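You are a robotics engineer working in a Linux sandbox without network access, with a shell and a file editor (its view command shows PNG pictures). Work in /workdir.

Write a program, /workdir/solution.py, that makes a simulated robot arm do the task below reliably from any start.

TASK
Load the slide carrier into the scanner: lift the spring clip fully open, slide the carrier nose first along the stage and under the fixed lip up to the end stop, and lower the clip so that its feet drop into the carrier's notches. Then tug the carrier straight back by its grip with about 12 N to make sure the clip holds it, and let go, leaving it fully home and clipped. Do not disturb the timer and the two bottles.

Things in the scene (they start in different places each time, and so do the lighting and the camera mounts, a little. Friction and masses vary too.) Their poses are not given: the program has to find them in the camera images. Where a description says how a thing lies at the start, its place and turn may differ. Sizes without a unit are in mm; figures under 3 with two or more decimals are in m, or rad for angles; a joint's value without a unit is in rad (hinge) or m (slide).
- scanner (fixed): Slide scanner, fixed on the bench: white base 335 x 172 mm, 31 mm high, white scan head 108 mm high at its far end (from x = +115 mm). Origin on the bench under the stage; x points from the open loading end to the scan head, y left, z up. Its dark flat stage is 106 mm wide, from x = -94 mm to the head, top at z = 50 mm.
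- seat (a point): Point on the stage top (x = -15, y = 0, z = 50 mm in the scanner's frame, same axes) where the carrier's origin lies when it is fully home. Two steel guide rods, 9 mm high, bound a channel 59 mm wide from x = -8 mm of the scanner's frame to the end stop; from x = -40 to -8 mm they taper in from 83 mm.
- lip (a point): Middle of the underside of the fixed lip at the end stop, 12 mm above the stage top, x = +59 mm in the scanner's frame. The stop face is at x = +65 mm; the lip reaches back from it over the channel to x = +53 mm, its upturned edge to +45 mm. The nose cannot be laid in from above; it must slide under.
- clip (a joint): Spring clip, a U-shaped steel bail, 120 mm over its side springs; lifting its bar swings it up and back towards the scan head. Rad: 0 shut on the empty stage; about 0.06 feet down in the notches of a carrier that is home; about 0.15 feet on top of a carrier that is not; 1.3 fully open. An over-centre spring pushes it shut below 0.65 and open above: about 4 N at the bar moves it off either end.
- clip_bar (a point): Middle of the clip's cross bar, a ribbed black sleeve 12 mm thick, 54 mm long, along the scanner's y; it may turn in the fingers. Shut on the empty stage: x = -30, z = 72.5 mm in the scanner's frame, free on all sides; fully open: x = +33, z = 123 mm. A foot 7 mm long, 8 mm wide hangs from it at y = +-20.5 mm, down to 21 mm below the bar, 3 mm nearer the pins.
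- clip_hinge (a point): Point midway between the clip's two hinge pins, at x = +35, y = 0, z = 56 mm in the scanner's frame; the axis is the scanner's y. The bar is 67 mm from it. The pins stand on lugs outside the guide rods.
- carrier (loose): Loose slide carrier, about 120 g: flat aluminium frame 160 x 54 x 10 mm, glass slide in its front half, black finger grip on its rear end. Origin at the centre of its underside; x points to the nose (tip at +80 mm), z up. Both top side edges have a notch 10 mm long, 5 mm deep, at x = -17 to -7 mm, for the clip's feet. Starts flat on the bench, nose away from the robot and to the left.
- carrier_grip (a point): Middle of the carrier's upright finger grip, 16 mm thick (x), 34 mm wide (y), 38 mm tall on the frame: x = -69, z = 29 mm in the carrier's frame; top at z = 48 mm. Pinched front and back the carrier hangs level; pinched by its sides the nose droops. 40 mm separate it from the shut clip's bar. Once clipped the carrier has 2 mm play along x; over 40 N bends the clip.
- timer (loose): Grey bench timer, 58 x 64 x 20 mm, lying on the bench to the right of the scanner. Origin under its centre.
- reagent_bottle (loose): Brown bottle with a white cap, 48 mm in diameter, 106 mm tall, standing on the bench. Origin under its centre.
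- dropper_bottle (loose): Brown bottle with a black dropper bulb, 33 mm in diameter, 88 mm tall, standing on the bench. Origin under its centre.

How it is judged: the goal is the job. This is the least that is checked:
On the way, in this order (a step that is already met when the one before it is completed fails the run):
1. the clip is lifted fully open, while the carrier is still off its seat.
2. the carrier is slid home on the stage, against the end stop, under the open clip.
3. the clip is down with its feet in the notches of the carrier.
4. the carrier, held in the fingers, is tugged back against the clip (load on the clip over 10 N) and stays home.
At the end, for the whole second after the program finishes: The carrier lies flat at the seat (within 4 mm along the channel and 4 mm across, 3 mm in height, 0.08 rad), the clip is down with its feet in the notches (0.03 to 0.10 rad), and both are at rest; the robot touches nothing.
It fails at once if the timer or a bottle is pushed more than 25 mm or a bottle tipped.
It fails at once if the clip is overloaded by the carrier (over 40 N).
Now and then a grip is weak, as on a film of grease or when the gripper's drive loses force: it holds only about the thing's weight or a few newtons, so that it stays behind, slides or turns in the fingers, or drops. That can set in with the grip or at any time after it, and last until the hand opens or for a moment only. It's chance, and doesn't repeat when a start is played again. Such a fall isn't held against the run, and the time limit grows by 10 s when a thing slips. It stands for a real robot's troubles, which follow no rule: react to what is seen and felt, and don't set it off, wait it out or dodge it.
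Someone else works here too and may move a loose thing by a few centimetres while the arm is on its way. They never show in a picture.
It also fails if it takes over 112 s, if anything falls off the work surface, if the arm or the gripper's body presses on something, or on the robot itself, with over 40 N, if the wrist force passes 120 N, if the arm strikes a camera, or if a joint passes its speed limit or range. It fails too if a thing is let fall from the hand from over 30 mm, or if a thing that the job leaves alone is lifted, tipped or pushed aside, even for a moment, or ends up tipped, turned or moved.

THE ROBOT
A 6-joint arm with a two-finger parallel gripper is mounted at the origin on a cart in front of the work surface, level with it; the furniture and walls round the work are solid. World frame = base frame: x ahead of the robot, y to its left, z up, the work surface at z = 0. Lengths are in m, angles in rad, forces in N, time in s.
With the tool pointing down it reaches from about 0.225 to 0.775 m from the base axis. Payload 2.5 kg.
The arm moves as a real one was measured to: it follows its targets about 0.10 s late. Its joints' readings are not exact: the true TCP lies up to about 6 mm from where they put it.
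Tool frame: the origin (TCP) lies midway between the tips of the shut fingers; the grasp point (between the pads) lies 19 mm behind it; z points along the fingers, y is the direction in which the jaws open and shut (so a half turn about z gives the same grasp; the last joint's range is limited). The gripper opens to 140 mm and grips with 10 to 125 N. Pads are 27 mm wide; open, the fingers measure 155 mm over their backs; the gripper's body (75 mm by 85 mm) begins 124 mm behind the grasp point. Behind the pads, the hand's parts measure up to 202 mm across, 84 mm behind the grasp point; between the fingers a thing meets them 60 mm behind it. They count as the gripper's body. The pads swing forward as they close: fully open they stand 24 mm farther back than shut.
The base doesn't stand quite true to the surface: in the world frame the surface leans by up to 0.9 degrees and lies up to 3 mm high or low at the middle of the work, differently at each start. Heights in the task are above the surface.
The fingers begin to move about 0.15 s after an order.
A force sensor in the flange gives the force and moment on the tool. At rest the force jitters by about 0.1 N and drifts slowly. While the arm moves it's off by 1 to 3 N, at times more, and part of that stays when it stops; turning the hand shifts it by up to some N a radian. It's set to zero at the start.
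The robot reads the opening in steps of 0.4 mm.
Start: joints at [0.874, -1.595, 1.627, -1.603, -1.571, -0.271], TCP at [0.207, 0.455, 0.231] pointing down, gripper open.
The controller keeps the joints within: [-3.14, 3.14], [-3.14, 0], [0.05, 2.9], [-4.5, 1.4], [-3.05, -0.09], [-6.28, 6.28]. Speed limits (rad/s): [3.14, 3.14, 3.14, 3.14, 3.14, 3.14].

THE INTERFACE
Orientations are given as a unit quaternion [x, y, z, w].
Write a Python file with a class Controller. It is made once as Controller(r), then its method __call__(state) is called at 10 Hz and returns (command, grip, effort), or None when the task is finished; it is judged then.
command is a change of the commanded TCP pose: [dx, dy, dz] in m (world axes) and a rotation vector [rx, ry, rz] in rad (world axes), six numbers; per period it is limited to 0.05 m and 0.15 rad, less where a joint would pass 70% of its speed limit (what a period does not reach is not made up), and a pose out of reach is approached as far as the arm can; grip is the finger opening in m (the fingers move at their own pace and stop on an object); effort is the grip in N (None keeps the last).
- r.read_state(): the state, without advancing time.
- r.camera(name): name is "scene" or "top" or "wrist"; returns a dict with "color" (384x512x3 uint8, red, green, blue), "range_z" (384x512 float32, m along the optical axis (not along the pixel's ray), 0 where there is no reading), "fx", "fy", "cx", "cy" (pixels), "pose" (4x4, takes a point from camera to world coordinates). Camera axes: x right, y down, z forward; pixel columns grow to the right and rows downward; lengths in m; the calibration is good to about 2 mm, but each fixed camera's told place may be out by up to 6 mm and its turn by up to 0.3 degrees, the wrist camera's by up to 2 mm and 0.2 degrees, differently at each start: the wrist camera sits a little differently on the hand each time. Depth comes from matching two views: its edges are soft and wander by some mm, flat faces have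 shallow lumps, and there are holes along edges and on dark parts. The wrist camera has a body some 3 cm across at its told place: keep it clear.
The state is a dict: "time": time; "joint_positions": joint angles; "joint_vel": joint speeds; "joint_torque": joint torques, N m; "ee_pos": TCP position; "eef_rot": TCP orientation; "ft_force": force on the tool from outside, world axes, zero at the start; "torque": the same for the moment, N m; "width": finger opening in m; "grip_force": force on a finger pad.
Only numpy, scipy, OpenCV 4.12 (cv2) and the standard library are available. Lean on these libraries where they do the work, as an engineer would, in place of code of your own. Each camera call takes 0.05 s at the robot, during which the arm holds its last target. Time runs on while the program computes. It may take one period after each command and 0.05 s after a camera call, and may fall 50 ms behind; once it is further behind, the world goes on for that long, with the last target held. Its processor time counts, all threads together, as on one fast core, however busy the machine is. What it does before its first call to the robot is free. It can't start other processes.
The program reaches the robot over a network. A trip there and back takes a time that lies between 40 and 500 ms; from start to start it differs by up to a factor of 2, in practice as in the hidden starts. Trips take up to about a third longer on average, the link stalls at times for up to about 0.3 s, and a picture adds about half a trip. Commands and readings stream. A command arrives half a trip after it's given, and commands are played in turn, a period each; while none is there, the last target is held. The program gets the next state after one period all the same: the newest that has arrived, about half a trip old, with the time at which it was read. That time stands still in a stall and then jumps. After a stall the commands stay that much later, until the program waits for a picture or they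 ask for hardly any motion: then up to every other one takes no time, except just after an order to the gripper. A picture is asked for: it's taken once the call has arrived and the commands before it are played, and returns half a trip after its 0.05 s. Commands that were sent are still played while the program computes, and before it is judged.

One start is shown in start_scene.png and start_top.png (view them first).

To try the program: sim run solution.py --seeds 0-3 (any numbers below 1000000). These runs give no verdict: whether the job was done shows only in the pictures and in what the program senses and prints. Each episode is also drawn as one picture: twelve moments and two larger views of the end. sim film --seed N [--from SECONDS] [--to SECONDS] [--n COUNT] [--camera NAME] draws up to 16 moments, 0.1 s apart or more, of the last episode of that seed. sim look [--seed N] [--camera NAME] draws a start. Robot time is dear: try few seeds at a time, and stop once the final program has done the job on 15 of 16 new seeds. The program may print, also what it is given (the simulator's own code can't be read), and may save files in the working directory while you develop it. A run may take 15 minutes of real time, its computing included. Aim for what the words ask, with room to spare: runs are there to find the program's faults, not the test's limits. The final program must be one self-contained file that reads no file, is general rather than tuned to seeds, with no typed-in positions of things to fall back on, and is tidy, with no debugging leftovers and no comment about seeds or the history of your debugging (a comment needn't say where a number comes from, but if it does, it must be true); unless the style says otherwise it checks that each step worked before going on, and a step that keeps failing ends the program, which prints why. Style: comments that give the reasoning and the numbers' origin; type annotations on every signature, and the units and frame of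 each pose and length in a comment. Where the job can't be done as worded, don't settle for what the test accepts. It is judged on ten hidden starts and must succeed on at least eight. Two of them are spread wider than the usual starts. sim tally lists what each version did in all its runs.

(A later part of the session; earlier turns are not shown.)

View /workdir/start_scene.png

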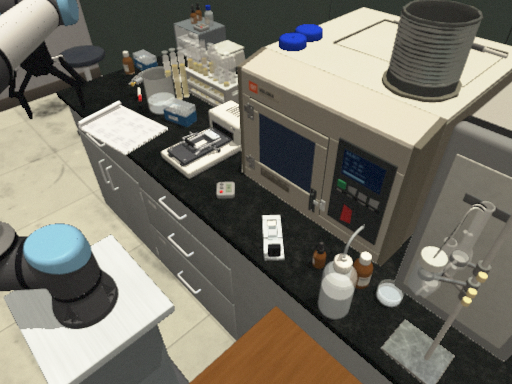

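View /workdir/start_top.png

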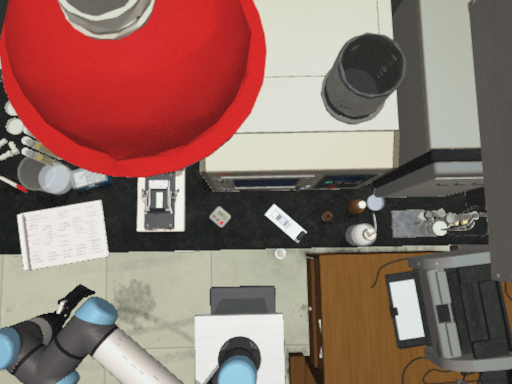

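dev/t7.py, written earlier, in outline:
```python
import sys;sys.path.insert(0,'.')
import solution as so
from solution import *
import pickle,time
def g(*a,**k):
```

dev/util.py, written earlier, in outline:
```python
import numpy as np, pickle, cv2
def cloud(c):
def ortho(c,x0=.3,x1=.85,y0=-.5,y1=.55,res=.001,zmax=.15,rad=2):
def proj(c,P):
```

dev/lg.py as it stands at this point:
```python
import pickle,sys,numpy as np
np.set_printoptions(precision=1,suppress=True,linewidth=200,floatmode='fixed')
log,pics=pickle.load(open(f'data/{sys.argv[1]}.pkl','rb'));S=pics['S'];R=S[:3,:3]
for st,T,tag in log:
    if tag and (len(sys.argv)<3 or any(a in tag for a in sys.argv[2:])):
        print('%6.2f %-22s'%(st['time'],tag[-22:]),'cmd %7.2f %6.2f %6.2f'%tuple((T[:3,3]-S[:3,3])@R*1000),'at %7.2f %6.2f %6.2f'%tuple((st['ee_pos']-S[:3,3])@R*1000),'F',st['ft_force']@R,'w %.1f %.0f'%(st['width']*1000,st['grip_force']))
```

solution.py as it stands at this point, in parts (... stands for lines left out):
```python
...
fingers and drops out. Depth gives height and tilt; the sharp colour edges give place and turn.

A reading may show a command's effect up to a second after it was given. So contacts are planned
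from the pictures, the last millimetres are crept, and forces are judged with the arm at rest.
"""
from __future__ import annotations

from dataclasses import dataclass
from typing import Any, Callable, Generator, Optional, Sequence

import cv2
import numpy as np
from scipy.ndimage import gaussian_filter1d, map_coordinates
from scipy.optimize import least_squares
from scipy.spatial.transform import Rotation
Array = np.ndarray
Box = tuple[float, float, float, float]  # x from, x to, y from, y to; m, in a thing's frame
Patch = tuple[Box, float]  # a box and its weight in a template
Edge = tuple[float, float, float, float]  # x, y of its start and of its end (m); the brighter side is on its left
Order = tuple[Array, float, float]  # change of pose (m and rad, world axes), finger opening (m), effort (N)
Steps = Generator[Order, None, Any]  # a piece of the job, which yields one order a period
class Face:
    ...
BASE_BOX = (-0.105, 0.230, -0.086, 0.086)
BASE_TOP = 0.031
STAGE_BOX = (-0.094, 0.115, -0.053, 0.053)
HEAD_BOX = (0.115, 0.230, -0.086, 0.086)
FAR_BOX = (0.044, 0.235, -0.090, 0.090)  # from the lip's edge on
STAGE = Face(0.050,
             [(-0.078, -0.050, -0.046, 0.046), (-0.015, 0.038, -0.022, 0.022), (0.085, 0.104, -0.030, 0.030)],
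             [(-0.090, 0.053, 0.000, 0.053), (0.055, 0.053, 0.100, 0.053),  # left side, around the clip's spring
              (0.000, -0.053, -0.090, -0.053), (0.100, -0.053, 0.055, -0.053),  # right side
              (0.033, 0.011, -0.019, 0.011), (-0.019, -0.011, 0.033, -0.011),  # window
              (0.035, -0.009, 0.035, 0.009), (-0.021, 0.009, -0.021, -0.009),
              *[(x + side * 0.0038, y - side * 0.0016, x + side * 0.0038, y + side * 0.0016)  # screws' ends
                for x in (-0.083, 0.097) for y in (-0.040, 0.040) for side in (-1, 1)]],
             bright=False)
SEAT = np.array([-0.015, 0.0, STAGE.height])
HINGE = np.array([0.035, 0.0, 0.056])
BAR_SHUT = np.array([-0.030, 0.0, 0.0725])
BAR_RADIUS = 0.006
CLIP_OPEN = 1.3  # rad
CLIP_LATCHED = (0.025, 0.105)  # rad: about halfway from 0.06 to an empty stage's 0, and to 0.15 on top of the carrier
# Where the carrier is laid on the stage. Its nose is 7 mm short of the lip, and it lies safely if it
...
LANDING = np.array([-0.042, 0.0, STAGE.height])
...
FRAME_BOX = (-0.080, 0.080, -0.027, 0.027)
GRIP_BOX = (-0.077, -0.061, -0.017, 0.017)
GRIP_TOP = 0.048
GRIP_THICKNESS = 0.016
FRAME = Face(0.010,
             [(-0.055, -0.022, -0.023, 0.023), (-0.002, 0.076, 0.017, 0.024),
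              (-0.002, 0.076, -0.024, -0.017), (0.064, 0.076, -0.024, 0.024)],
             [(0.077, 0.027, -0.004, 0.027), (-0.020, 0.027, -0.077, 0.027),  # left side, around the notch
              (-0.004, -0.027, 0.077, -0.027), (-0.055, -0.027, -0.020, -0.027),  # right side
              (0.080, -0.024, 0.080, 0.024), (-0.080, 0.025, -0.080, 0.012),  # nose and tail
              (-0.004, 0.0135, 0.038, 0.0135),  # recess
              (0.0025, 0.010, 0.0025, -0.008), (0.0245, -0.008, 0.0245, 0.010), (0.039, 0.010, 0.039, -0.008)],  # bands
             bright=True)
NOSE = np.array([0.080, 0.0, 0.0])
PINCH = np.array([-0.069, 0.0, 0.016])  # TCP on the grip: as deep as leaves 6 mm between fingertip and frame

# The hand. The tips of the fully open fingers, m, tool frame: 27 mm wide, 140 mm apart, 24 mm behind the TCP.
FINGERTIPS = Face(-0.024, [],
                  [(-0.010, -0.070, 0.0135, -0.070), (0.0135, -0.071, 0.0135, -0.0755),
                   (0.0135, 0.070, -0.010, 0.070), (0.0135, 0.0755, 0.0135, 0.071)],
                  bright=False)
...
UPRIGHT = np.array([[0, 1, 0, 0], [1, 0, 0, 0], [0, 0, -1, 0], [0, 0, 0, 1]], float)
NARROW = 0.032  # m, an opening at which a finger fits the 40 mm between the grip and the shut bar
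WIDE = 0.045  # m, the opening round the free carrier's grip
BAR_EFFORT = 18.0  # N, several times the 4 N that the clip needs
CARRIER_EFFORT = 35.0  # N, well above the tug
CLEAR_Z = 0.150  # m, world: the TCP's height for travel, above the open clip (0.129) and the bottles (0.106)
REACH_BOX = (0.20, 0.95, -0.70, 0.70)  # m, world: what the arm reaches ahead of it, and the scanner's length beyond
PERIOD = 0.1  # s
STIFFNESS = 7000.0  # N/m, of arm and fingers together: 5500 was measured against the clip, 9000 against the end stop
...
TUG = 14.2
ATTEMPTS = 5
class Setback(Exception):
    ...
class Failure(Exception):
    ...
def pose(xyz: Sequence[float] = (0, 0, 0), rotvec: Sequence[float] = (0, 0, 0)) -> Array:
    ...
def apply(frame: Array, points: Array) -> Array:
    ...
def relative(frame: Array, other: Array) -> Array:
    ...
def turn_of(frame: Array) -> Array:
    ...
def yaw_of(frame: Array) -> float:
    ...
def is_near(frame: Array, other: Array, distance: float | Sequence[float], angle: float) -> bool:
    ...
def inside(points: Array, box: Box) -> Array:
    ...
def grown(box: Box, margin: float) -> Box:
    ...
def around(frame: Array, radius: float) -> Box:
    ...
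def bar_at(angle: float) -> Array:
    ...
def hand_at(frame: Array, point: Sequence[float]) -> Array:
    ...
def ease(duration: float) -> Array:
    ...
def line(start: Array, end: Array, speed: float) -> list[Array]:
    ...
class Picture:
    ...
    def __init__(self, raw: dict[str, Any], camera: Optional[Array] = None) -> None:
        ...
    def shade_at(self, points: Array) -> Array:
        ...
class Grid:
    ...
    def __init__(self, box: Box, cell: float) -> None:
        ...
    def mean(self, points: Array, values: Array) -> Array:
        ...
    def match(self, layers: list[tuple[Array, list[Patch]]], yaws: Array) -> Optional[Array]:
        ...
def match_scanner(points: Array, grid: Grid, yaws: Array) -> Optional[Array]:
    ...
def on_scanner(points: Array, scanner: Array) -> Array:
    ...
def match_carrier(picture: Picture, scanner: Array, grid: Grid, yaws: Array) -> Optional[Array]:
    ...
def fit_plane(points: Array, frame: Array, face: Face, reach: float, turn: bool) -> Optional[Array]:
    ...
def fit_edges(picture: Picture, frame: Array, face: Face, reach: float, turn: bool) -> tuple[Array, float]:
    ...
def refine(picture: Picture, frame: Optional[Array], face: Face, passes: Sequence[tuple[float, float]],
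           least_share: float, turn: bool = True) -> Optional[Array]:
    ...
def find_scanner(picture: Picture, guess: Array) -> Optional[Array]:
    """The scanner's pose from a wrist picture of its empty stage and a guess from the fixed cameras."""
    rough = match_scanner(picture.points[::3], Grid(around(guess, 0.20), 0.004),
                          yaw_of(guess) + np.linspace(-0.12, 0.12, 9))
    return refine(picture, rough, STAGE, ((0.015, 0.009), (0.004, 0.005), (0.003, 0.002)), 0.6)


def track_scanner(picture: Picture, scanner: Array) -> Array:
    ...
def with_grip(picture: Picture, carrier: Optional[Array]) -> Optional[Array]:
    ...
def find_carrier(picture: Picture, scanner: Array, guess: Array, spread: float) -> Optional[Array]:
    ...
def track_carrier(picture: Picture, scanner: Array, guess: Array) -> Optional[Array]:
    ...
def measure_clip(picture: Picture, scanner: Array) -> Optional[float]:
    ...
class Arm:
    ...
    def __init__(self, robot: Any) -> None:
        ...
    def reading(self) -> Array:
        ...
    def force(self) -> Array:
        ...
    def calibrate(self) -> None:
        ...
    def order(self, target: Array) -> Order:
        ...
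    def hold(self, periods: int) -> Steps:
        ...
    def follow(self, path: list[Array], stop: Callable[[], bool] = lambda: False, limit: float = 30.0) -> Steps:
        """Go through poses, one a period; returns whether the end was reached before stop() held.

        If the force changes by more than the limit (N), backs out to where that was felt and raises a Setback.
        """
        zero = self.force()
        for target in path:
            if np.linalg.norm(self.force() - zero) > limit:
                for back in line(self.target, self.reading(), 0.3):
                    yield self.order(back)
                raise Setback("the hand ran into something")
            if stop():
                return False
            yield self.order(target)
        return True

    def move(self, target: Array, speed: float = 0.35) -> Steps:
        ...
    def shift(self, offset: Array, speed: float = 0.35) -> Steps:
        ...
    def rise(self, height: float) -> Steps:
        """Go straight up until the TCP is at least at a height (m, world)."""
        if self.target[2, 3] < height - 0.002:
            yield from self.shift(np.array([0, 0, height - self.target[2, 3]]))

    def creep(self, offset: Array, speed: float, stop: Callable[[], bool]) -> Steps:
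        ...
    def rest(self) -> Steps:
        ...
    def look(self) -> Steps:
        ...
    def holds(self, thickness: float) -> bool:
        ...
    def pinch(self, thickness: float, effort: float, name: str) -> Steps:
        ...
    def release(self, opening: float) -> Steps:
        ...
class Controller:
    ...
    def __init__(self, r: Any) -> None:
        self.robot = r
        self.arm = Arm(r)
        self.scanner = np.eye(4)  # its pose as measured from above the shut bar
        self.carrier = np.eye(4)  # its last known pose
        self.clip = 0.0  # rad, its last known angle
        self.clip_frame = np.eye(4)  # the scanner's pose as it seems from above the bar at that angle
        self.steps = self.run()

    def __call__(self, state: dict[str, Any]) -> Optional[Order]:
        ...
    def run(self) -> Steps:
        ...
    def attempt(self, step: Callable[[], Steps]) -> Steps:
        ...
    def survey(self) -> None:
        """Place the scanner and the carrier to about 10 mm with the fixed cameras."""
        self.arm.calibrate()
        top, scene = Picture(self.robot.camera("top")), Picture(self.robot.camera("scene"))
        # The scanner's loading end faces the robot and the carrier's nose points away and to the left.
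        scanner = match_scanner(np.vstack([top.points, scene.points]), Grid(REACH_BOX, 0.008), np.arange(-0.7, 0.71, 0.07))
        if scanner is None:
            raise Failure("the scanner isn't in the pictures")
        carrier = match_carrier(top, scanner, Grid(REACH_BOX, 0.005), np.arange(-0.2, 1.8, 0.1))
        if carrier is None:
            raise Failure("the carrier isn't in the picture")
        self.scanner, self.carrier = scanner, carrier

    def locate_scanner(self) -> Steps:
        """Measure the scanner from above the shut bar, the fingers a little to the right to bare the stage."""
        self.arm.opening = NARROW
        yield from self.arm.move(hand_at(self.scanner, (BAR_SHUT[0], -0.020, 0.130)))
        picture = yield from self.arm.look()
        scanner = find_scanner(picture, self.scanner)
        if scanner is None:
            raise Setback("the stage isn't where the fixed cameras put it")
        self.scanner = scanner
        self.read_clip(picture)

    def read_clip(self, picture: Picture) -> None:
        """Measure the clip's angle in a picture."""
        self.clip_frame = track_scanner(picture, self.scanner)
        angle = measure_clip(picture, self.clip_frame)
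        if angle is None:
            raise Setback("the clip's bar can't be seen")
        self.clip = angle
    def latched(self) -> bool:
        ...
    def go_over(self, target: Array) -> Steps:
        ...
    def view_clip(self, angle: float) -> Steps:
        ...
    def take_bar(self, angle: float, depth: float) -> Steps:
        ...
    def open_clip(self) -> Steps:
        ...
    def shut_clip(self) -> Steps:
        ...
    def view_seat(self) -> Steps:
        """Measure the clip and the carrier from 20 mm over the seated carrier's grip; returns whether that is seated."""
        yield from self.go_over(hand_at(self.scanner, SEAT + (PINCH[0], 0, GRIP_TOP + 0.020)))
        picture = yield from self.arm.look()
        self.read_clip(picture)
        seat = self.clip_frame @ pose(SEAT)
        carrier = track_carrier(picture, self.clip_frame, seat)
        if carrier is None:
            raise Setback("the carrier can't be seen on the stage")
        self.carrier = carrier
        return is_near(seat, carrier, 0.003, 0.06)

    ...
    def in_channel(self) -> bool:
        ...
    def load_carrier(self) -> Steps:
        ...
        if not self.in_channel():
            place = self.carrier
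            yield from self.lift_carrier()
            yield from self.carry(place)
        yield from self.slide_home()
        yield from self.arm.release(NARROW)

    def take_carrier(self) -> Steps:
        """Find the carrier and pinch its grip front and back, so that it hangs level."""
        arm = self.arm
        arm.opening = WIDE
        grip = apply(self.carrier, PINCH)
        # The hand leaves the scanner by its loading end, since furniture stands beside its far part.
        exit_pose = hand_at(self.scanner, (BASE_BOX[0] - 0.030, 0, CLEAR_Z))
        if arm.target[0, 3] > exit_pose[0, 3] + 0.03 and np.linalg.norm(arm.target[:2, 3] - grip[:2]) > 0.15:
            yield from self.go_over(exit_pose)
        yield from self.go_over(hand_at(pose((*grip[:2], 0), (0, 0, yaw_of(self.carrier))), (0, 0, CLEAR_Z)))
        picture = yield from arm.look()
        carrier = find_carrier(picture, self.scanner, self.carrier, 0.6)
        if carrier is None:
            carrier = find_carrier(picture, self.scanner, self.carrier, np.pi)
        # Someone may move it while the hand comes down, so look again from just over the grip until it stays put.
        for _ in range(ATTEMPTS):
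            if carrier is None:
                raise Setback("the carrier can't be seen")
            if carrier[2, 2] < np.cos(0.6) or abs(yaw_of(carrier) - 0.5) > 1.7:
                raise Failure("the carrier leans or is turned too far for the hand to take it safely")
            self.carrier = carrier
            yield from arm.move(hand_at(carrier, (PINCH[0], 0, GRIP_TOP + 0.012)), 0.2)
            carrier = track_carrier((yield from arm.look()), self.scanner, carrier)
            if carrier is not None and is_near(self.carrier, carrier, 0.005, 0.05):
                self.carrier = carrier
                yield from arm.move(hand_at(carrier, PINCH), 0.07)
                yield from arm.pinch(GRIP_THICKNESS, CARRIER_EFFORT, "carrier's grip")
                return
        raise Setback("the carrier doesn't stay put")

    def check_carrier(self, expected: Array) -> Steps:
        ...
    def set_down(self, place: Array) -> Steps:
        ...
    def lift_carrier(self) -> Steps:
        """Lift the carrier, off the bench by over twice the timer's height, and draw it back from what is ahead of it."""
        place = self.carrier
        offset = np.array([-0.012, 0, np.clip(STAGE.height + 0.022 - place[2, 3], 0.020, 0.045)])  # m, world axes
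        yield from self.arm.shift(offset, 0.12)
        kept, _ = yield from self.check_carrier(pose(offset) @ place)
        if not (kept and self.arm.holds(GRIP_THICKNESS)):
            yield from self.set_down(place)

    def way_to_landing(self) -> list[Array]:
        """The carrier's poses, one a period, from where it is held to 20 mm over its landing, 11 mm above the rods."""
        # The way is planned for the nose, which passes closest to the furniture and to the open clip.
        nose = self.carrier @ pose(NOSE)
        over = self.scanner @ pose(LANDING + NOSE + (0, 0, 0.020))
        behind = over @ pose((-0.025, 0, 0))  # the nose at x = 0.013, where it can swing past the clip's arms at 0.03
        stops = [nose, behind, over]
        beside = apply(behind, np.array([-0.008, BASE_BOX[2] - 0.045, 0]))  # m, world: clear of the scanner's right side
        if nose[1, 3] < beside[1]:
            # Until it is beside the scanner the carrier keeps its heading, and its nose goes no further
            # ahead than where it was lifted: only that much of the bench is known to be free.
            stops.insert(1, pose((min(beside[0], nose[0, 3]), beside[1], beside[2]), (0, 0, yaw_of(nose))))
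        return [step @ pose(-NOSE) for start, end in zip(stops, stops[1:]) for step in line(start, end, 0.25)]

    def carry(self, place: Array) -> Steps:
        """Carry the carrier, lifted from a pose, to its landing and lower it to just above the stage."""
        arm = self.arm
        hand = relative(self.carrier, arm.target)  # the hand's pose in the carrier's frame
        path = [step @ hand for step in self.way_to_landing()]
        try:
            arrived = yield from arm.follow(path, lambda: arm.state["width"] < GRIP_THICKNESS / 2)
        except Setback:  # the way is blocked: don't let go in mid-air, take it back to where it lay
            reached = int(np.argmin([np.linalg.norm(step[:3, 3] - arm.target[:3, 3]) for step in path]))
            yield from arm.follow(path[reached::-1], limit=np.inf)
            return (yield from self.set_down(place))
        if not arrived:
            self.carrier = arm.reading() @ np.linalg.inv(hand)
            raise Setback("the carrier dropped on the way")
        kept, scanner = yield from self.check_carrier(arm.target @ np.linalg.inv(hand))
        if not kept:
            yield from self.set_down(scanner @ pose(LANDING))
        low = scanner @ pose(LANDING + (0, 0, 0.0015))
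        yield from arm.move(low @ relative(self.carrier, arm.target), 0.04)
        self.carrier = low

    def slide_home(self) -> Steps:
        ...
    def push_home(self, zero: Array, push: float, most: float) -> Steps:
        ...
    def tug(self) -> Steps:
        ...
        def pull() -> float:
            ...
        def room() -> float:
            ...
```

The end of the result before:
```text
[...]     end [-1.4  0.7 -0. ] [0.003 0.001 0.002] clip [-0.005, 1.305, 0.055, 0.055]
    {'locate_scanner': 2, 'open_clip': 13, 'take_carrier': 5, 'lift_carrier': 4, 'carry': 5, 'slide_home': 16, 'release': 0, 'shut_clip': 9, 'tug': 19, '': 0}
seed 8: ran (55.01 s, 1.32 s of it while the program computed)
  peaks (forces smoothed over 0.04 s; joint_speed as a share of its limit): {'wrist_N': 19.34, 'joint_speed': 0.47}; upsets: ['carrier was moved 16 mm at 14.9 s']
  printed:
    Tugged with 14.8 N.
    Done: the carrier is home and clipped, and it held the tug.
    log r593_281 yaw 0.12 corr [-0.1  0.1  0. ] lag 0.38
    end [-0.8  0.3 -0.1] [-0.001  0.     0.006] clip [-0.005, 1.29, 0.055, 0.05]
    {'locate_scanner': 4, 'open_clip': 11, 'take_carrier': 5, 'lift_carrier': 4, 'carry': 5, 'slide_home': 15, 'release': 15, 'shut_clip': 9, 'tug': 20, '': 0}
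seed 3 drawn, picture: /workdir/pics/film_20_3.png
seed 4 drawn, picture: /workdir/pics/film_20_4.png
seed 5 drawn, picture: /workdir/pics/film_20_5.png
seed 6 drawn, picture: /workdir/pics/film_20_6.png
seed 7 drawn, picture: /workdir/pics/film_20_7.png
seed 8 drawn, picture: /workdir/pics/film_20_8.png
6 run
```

```bash
cd /workdir; cat > dev/t9.py <<'E'
from t7 import *
from util import rect
out=[]
for r in sys.argv[1:]:
    log,pics=pickle.load(open(f'data/{r}.pkl','rb'));S=pics['S']
    ks=[k for k in pics if k.isdigit() and ('view_seat' in pics[k]['tag'] or 'slide_home' in pics[k]['tag'])][1:]
    row=[]
    for n in ks:
        c=dict(pics[n]);c['pose']=c['pose']@pics['corr'];p=Picture(c);s=track_scanner(p,S);C=track_carrier(p,S,s@pose(SEAT));print(r,n,relative(S,s)[:3,3]*1000,desc(s,C),sh[-1])
        im,h,z=rect(c,apply(s,np.array([0,0,.06])),yaw_of(s),(-.105,.06),(-.03,.05),res=.00025)
        for x in(-.095,-.092,-.076,-.032,-.022,.045): u=int((x+.105)/.00025);cv2.line(im,(u,70),(u,170),(0,0,255))
        row.append(im)
    out.append(np.hstack(row[:3]))
cv2.imwrite('pics/a.png',np.vstack(out))
E
python3 dev/t9.py r581_312 r498_249 r565_305 r582_250;  python3 dev/lg.py r581_312 tug | tail -50| awk 'NR%2==0'
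```

View /workdir/pics/a.png

View /workdir/pics/film_20_7.png

```text
r581_312 10 [ 0.6  1.8 -0.2] [-14.2  -0.2  50.0] [-1.9  0.7 -4.6] 0.71
r581_312 11 [ 3.2  1.8 -0.7] [-17.2  -0.7  50.1] [-4.1 -0.3 16.2] 0.59
r581_312 17 [ 3.2  1.7 -0.7] [-17.2   0.0  50.1] [1.2 1.5 2.5] 0.69
r498_249 10 [ 1.0  1.6 -0.4] [-14.6   0.1  49.9] [ 3.4 -0.5  1.6] 0.64
r498_249 11 [ 1.8  1.7 -0.7] [-15.9   0.5  50.1] [ 1.9  1.3 -2.5] 0.75
r498_249 18 [ 1.8  1.7 -0.6] [-15.8   0.6  50.0] [ 3.1  0.9 -1.2] 0.76
r565_305 10 [ 2.2  1.1 -0.2] [-15.9   0.2  50.0] [-0.9 -1.0  0.4] 0.68
r565_305 11 [ 2.6  1.3 -0.5] [-16.6   0.3  50.0] [-0.4  0.8 -3.4] 0.74
r565_305 17 [ 2.6  1.3 -0.5] [-16.6   0.4  50.0] [ 2.1 -0.4 -2.9] 0.74
r582_250 10 [ 0.7  1.7 -0.2] [-14.5  -0.2  49.9] [1.1 0.9 0.5] 0.7
r582_250 11 [ 2.5  1.6 -0.5] [-16.6   0.2  50.0] [ 3.3 -0.2  0.3] 0.68
r582_250 17 [ 2.4  1.4 -0.5] [-16.4   0.7  50.0] [3.2 0.8 1.6] 0.74
 44.00 tug.rest               cmd  -85.59   0.01  65.40 at  -84.76  -0.03  65.52 F [ 5.6  1.2 -3.2] w 14.7 35
 44.21 tug.shift.move         cmd  -86.15   0.01  65.40 at  -84.86  -0.03  65.51 F [ 6.8  1.3 -4.3] w 14.7 35
 44.70 tug.rest               cmd  -86.71   0.01  65.40 at  -84.84  -0.03  65.54 F [ 6.7  1.5 -4.4] w 14.7 35
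 44.90 tug.rest               cmd  -86.71   0.01  65.40 at  -85.14  -0.01  65.60 F [11.0  2.2 -6.4] w 14.7 35
 45.40 tug.shift.move         cmd  -87.04   0.01  65.40 at  -85.24  -0.01  65.77 F [12.4  2.4 -6.3] w 14.7 35
 45.63 tug.rest               cmd  -87.04   0.01  65.40 at  -85.29  -0.01  65.79 F [13.0  2.6 -6.5] w 14.7 35
 45.84 tug.move               cmd  -86.85   0.01  65.40 at  -85.35  -0.01  65.88 F [14.0  2.7 -6.8] w 14.7 35
 46.34 tug.move               cmd  -85.66   0.01  65.40 at  -85.36  -0.01  65.87 F [14.0  2.9 -6.6] w 14.7 35
 46.53 tug.move               cmd  -84.22   0.01  65.40 at  -85.19  -0.07  65.78 F [11.9  2.3 -6.2] w 14.7 35
 46.74 tug.move               cmd  -83.52   0.01  65.40 at  -84.74  -0.05  65.50 F [ 3.5  0.9 -0.9] w 14.7 35
 46.93 tug.rest               cmd  -83.52   0.01  65.40 at  -84.28  -0.01  65.52 F [-4.8 -0.8  4.6] w 14.7 36
 47.13 tug.push_home.creep    cmd  -83.38   0.01  65.40 at  -83.84   0.04  65.52 F [-5.4 -0.5  4.9] w 14.7 36
 47.66 tug.push_home.creep    cmd  -83.08   0.01  65.40 at  -83.84   0.05  65.53 F [-5.5 -0.4  4.7] w 14.7 36
 47.87 tug.push_home.creep    cmd  -82.78   0.01  65.40 at  -83.77   0.06  65.51 F [-7.5 -0.6  6.3] w 14.7 36
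 48.08 tug.push_home.creep    cmd  -82.49   0.01  65.40 at  -83.68   0.09  65.52 F [-10.2  -0.9   8.0] w 14.7 36
 48.27 tug                    cmd  -82.49   0.01  65.40 at  -83.62   0.13  65.52 F [-12.4  -1.1   9.6] w 14.7 37
 48.47 tug.release            cmd  -82.49   0.01  65.40 at  -83.56   0.14  65.52 F [-14.1  -1.1  10.9] w 14.7 37
 48.66 tug.release            cmd  -82.49   0.01  65.40 at  -83.57   0.15  65.52 F [-14.0  -1.2  10.8] w 14.7 37
 48.86 o_over.rise.shift.move cmd  -82.48   0.02  68.32 at  -82.49   0.02  65.43 F [-0.7  0.3 -0.3] w 32.1 0
 49.04 o_over.rise.shift.move cmd  -82.43   0.10  86.10 at  -82.49  -0.00  65.39 F [-0.8  0.6 -0.2] w 32.1 0
 49.27 o_over.rise.shift.move cmd  -82.36   0.20 107.57 at  -82.62  -0.04  70.20 F [-0.4  0.5 -0.2] w 32.1 0
 49.47 o_over.rise.shift.move cmd  -82.33   0.25 117.99 at  -82.43   0.11  88.33 F [-0.7  0.9 -0.5] w 32.1 0
 49.66 view_seat.go_over.move cmd  -83.57   0.07 118.00 at  -82.23   0.25 108.04 F [-0.7 -0.1  0.0] w 32.1 0
 49.83 ug.view_seat.look.rest cmd  -84.00   0.00 118.00 at  -82.24   0.32 117.28 F [-0.6  0.2 -0.5] w 32.1 0
 50.04 ug.view_seat.look.rest cmd  -84.00   0.00 118.00 at  -83.46   0.08 118.00 F [-0.9  0.2 -0.8] w 32.1 0
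```

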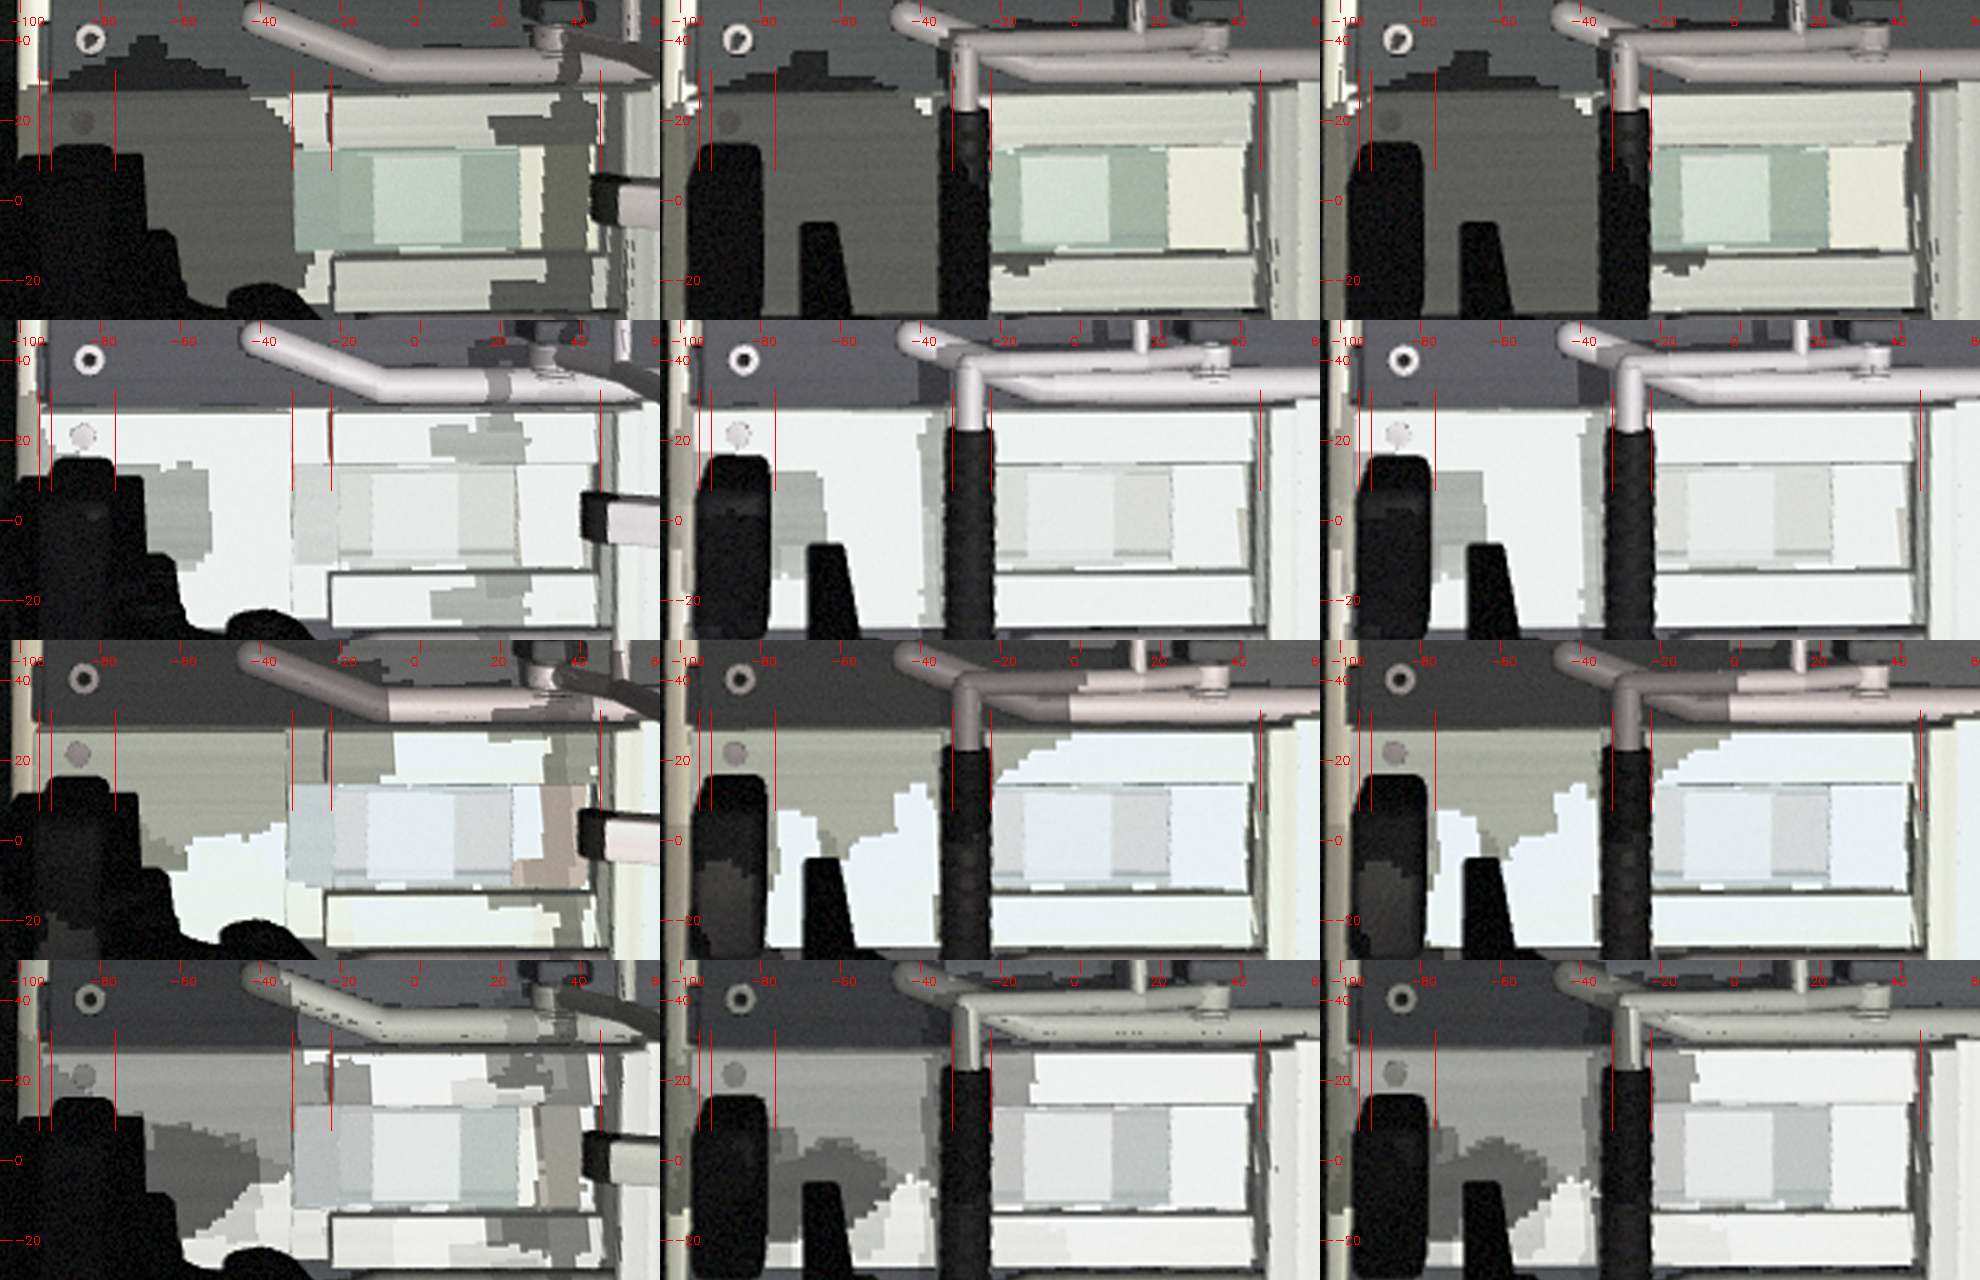

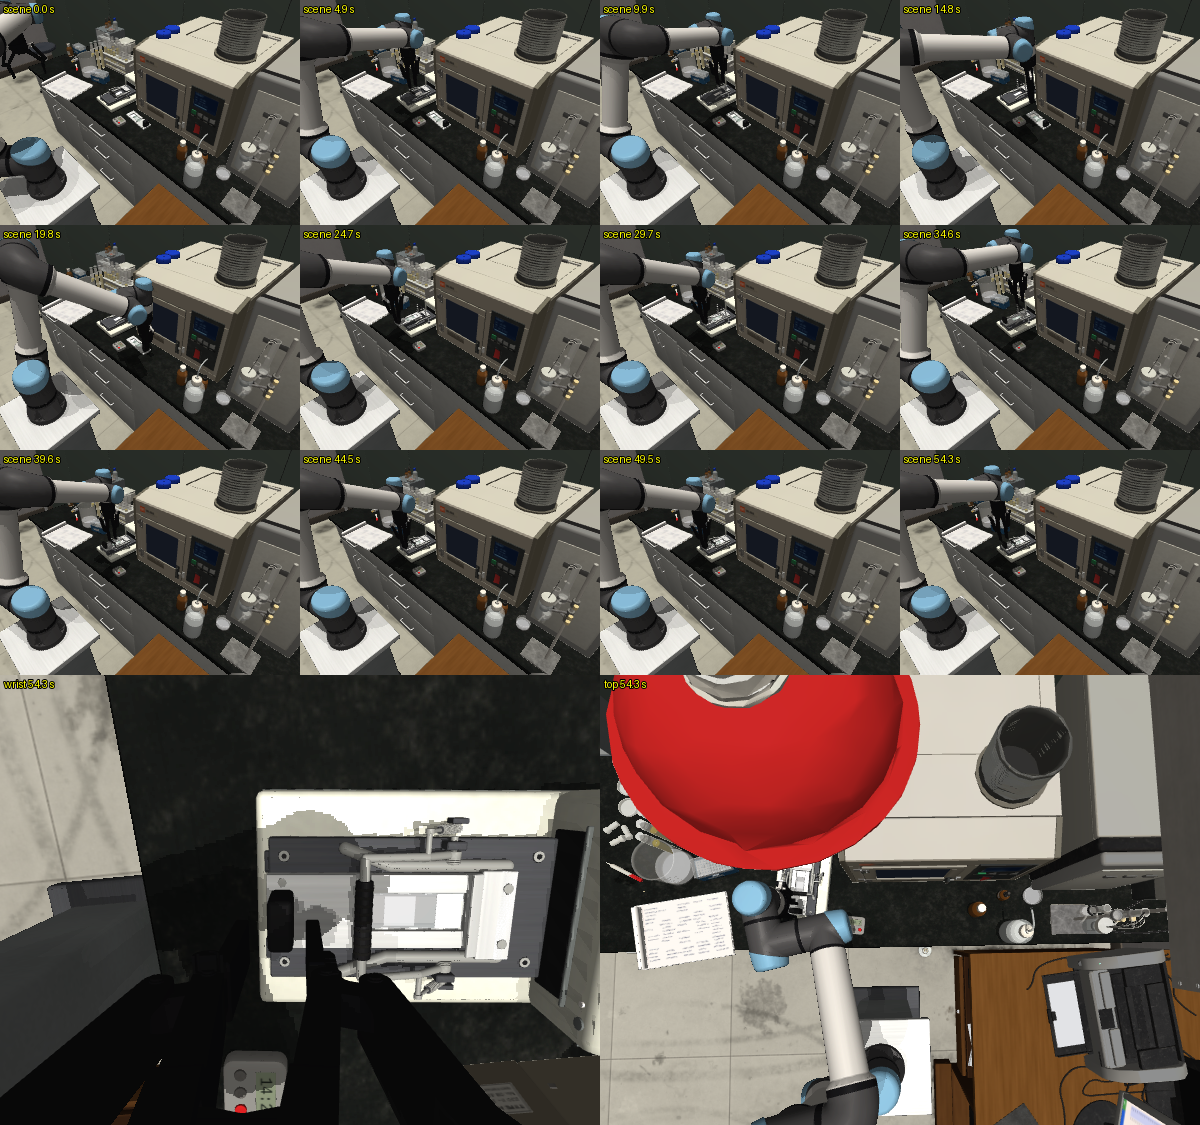

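```bash
cd /workdir; python3 - <<'E'
s=open('solution.py').read()
def rep(a,b):
    global s
    assert s.count(a)==1,a
    s=s.replace(a,b)
rep("from dataclasses import dataclass","from dataclasses import dataclass, replace")
rep('''              (0.033, 0.011, -0.019, 0.011), (-0.019, -0.011, 0.033, -0.011),  # window
              (0.035, -0.009, 0.035, 0.009), (-0.021, 0.009, -0.021, -0.009),
''','')
rep('''SEAT = np.array''','''WINDOW = [(0.033, 0.011, -0.019, 0.011), (-0.019, -0.011, 0.033, -0.011),
          (0.035, -0.009, 0.035, 0.009), (-0.021, 0.009, -0.021, -0.009)]
EMPTY_STAGE = replace(STAGE, edges=STAGE.edges + WINDOW)
SEAT = np.array''')
rep("refine(picture, rough, STAGE,","refine(picture, rough, EMPTY_STAGE,")
rep('''              (-0.004, 0.0135, 0.038, 0.0135),  # recess
''','''              (-0.007, 0.025, -0.007, 0.016), (-0.007, -0.016, -0.007, -0.025),  # the notches' front walls
              (-0.004, 0.0135, 0.038, 0.0135),  # recess
''')
rep('''                    yield self.order(back)
''','''                    yield self.order(back)
                yield from self.rest()
''')
rep('''            yield from self.shift(np.array([0, 0, height - self.target[2, 3]]))
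''','''            above = pose((0, 0, height - self.target[2, 3])) @ self.target
            yield from self.follow(line(self.target, above, 0.35), limit=np.inf)  # leaving a contact changes the force too
''')
rep('''        self.scanner = np.eye(4)  # its''','''        self.start = self.arm.target  # the hand's pose in which the arm hides nothing from the fixed cameras
        self.scanner = np.eye(4)  # its''')
rep('''        # The scanner's loading end faces the robot and the carrier's nose points away and to the left.
''','''        # The scanner's loading end faces the robot.
''')
rep('''        carrier = match_carrier(top, scanner, Grid(REACH_BOX, 0.005), np.arange(-0.2, 1.8, 0.1))
        if carrier is None:
            raise Failure("the carrier isn't in the picture")
        self.scanner, self.carrier = scanner, carrier
''','''        self.scanner = scanner
        self.spot_carrier(top, np.arange(-0.2, 1.8, 0.1))  # its nose points away and to the left

    def spot_carrier(self, top: Picture, yaws: Array) -> None:
        """Place the carrier, which has one of some yaws (rad, world), in a picture from the top camera."""
        carrier = match_carrier(top, self.scanner, Grid(REACH_BOX, 0.005), yaws)
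        if carrier is None:
            raise Failure("the carrier isn't to be seen on the bench")
        self.carrier = carrier
''')
rep('''            carrier = find_carrier(picture, self.scanner, self.carrier, np.pi)
''','''            yield from arm.move(self.start)
            yield from arm.hold(3)
            self.spot_carrier(Picture(self.robot.camera("top")), np.arange(-np.pi, np.pi, 0.1))
            raise Setback("the carrier wasn't where it was thought to be")
''')
rep('''                raise Setback("the carrier can't be seen")
            if carrier[2, 2] < np.cos(0.6) or abs(yaw_of(carrier) - 0.5) > 1.7:
                raise Failure("the carrier leans or is turned too far for the hand to take it safely")
''','''                raise Setback("the carrier can't be seen from close by")
            self.check_takeable(carrier)
''')
rep('''        arm.opening = WIDE
''','''        arm.opening = WIDE
        self.check_takeable(self.carrier)
''')
rep('''    def take_carrier(''','''    @staticmethod
    def check_takeable(carrier: Array) -> None:
        """End the job if a carrier at this pose would swing the hand or its camera into the bench or the furniture."""
        if carrier[2, 2] < np.cos(0.6) or not -1.2 < yaw_of(carrier) < 2.2:
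            raise Failure("the carrier leans or is turned too far for the hand to take it safely")

    def take_carrier(''')
rep('''        yield from self.arm.shift(offset, 0.12)
''','''        # It is drawn back late, once it is above a timer that may lie close beside it.
        yield from self.arm.follow([pose(offset * (share ** 3, 0, share)) @ self.arm.target for share in ease(0.7)])
''')
a=s.index("        stops = [nose, behind, over]");b=s.index("        return [step @ pose(-NOSE)")
s=s[:a]+'''        # Until it is beside the scanner, 45 mm off its right side, the carrier keeps its heading, and its
        # nose goes no further ahead than where it was lifted: only that much of the bench is known to be free.
        beside = apply(behind, np.array([-0.008, max(BASE_BOX[2] - 0.045, relative(behind, nose)[1, 3]), 0]))  # m, world
        beside[0] = min(beside[0], nose[0, 3])
        stops = [nose, pose(beside, (0, 0, yaw_of(nose))), behind, over]
        if is_near(over, nose, (0.04, 0.010, 0.02), 0.15):  # it was lifted off the stage, between the clip's arms
            stops = [nose, over]
'''+s[b:]
rep('''            self.carrier = arm.reading() @ np.linalg.inv(hand)
            raise Setback("the carrier dropped''','''            # It fell a moment before that was felt: 30 mm back along the way, which runs to the left.
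            self.carrier = pose((0, -0.030, 0)) @ arm.reading() @ np.linalg.inv(hand)
            raise Setback("the carrier dropped''')
rep("return is_near(seat, carrier, 0.003, 0.06)","return is_near(seat, carrier, 0.0035, 0.06)")
open('solution.py','w').write(s)
E
python3 dev/t9.py r581_312 r498_249 r565_305 r582_250 r528_246 r593_281
cat > dev/inj.py <<'E'

# ---- development only: put the carrier down gently part of the way, as if it had dropped there
_Logged=Controller
class Controller(_Logged):
    todo=YS
    def carry(s,place):
        if not s.todo: return (yield from super().carry(place))
        y=s.todo[0];s.todo=s.todo[1:]
        arm=s.arm;hand=relative(s.carrier,arm.target);path=s.way_to_landing()
        i=int(np.argmin([abs(relative(s.scanner,p@pose(NOSE))[1,3]-y) for p in path]))
        yield from arm.follow([p@hand for p in path[:i+1]]);yield from arm.rest();z=arm.force()
        yield from arm.creep(np.array([0,0,-.07]),.006,lambda:(arm.force()-z)[2]>2)
        s.carrier=pose((0,-.03,0))@arm.reading()@np.linalg.inv(hand)
        raise Setback('injected')
E
(cat solution.py dev/tail.py; sed 's/YS/[-.07]/' dev/inj.py) > dev/runi.py; sim run dev/runi.py --seeds 5-6
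```

```text
r581_312 10 [ 0.4  1.9 -0.2] [-14.0  -0.3  50.0] [-1.9  0.8 -4.2] 0.71
r581_312 11 [ 0.5  1.8 -0.7] [-14.5  -0.8  50.1] [-4.0 -0.3 16.1] 0.56
r581_312 17 [ 0.5  1.8 -0.6] [-14.4  -0.1  50.1] [1.3 1.3 3.6] 0.66
r498_249 10 [ 1.0  1.6 -0.4] [-14.8   0.1  49.9] [ 3.5 -0.5  0.7] 0.65
r498_249 11 [ 1.3  1.6 -0.7] [-15.3   0.6  50.0] [ 1.8  1.3 -2.2] 0.73
r498_249 18 [ 0.7  1.6 -0.6] [-14.6   0.7  49.9] [ 3.0  1.0 -0.9] 0.74
r565_305 10 [ 0.8  1.1 -0.2] [-14.7   0.2  50.0] [-1.0 -1.0  0.2] 0.71
r565_305 11 [ 0.7  1.3 -0.5] [-14.5   0.4  50.0] [-0.5  0.7 -3.4] 0.71
r565_305 17 [ 0.6  1.2 -0.5] [-14.5   0.5  50.0] [ 2.2 -0.4 -2.7] 0.71
r582_250 10 [ 0.8  1.7 -0.2] [-14.7  -0.2  49.9] [1.0 0.8 0.6] 0.72
r582_250 11 [ 0.7  1.5 -0.4] [-14.7   0.2  50.0] [ 3.3 -0.2  0.7] 0.66
r582_250 17 [ 0.8  1.4 -0.4] [-14.7   0.7  49.9] [3.2 0.8 1.9] 0.71
r528_246 10 [ 0.9  1.5 -0.2] [-14.9  -0.1  50.0] [-4.5 -0.0  1.7] 0.71
r528_246 11 [ 0.3  1.4 -0.5] [-14.2   0.1  50.0] [-0.8 -1.6  2.7] 0.64
r528_246 17 [ 0.4  1.4 -0.5] [-14.3   0.7  50.0] [-0.1  0.1  7.8] 0.7
r593_281 10 [ 0.7  1.4 -0.3] [-14.7   0.1  49.9] [1.1 0.1 0.8] 0.73
r593_281 11 [ 0.5  1.6 -0.5] [-14.7   0.2  50.0] [-1.6  1.7  3.5] 0.7
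r593_281 17 [ 1.2  1.6 -0.5] [-15.4   0.4  49.9] [-0.5  0.3  6.2] 0.72
seed 5: ran (72.13 s, 1.46 s of it while the program computed)
  peaks (forces smoothed over 0.04 s; joint_speed as a share of its limit): {'wrist_N': 19.71, 'joint_speed': 0.47}
  printed:
    31.1 s, load_carrier: injected.
    Tugged with 14.7 N.
    Done: the carrier is home and clipped, and it held the tug.
    log r565_305 yaw -0.06 corr [-1.2  2.1  0.5] lag 0.34
    end [0.5 0.7 0. ] [ 0.003 -0.    -0.001] clip [-0.005, 1.305, 0.05, 0.05]
    {'locate_scanner': 3, 'open_clip': 15, 'take_carrier': 26, 'lift_carrier': 7, 'carry': 7, 'release': 18, 'slide_home': 16, 'shut_clip': 8, 'tug': 20, '': 0}
seed 6: ran (68.34 s, 1.21 s of it while the program computed)
  peaks (forces smoothed over 0.04 s; joint_speed as a share of its limit): {'wrist_N': 20.9, 'joint_speed': 0.49}
  printed:
    28.1 s, load_carrier: injected.
    Tugged with 14.6 N.
    Done: the carrier is home and clipped, and it held the tug.
    log r498_249 yaw -0.02 corr [-1.1  0.1  0. ] lag 0.37
    end [ 0.4  0.8 -0.1] [0.001 0.    0.001] clip [-0.005, 1.305, 0.05, 0.05]
    {'locate_scanner': 3, 'open_clip': 14, 'take_carrier': 5, 'lift_carrier': 4, 'carry': 5, 'release': 18, 'slide_home': 16, 'shut_clip': 8, 'tug': 21, '': 0}
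seed 5 drawn, picture: /workdir/pics/film_22_5.png
seed 6 drawn, picture: /workdir/pics/film_22_6.png
2 run
```

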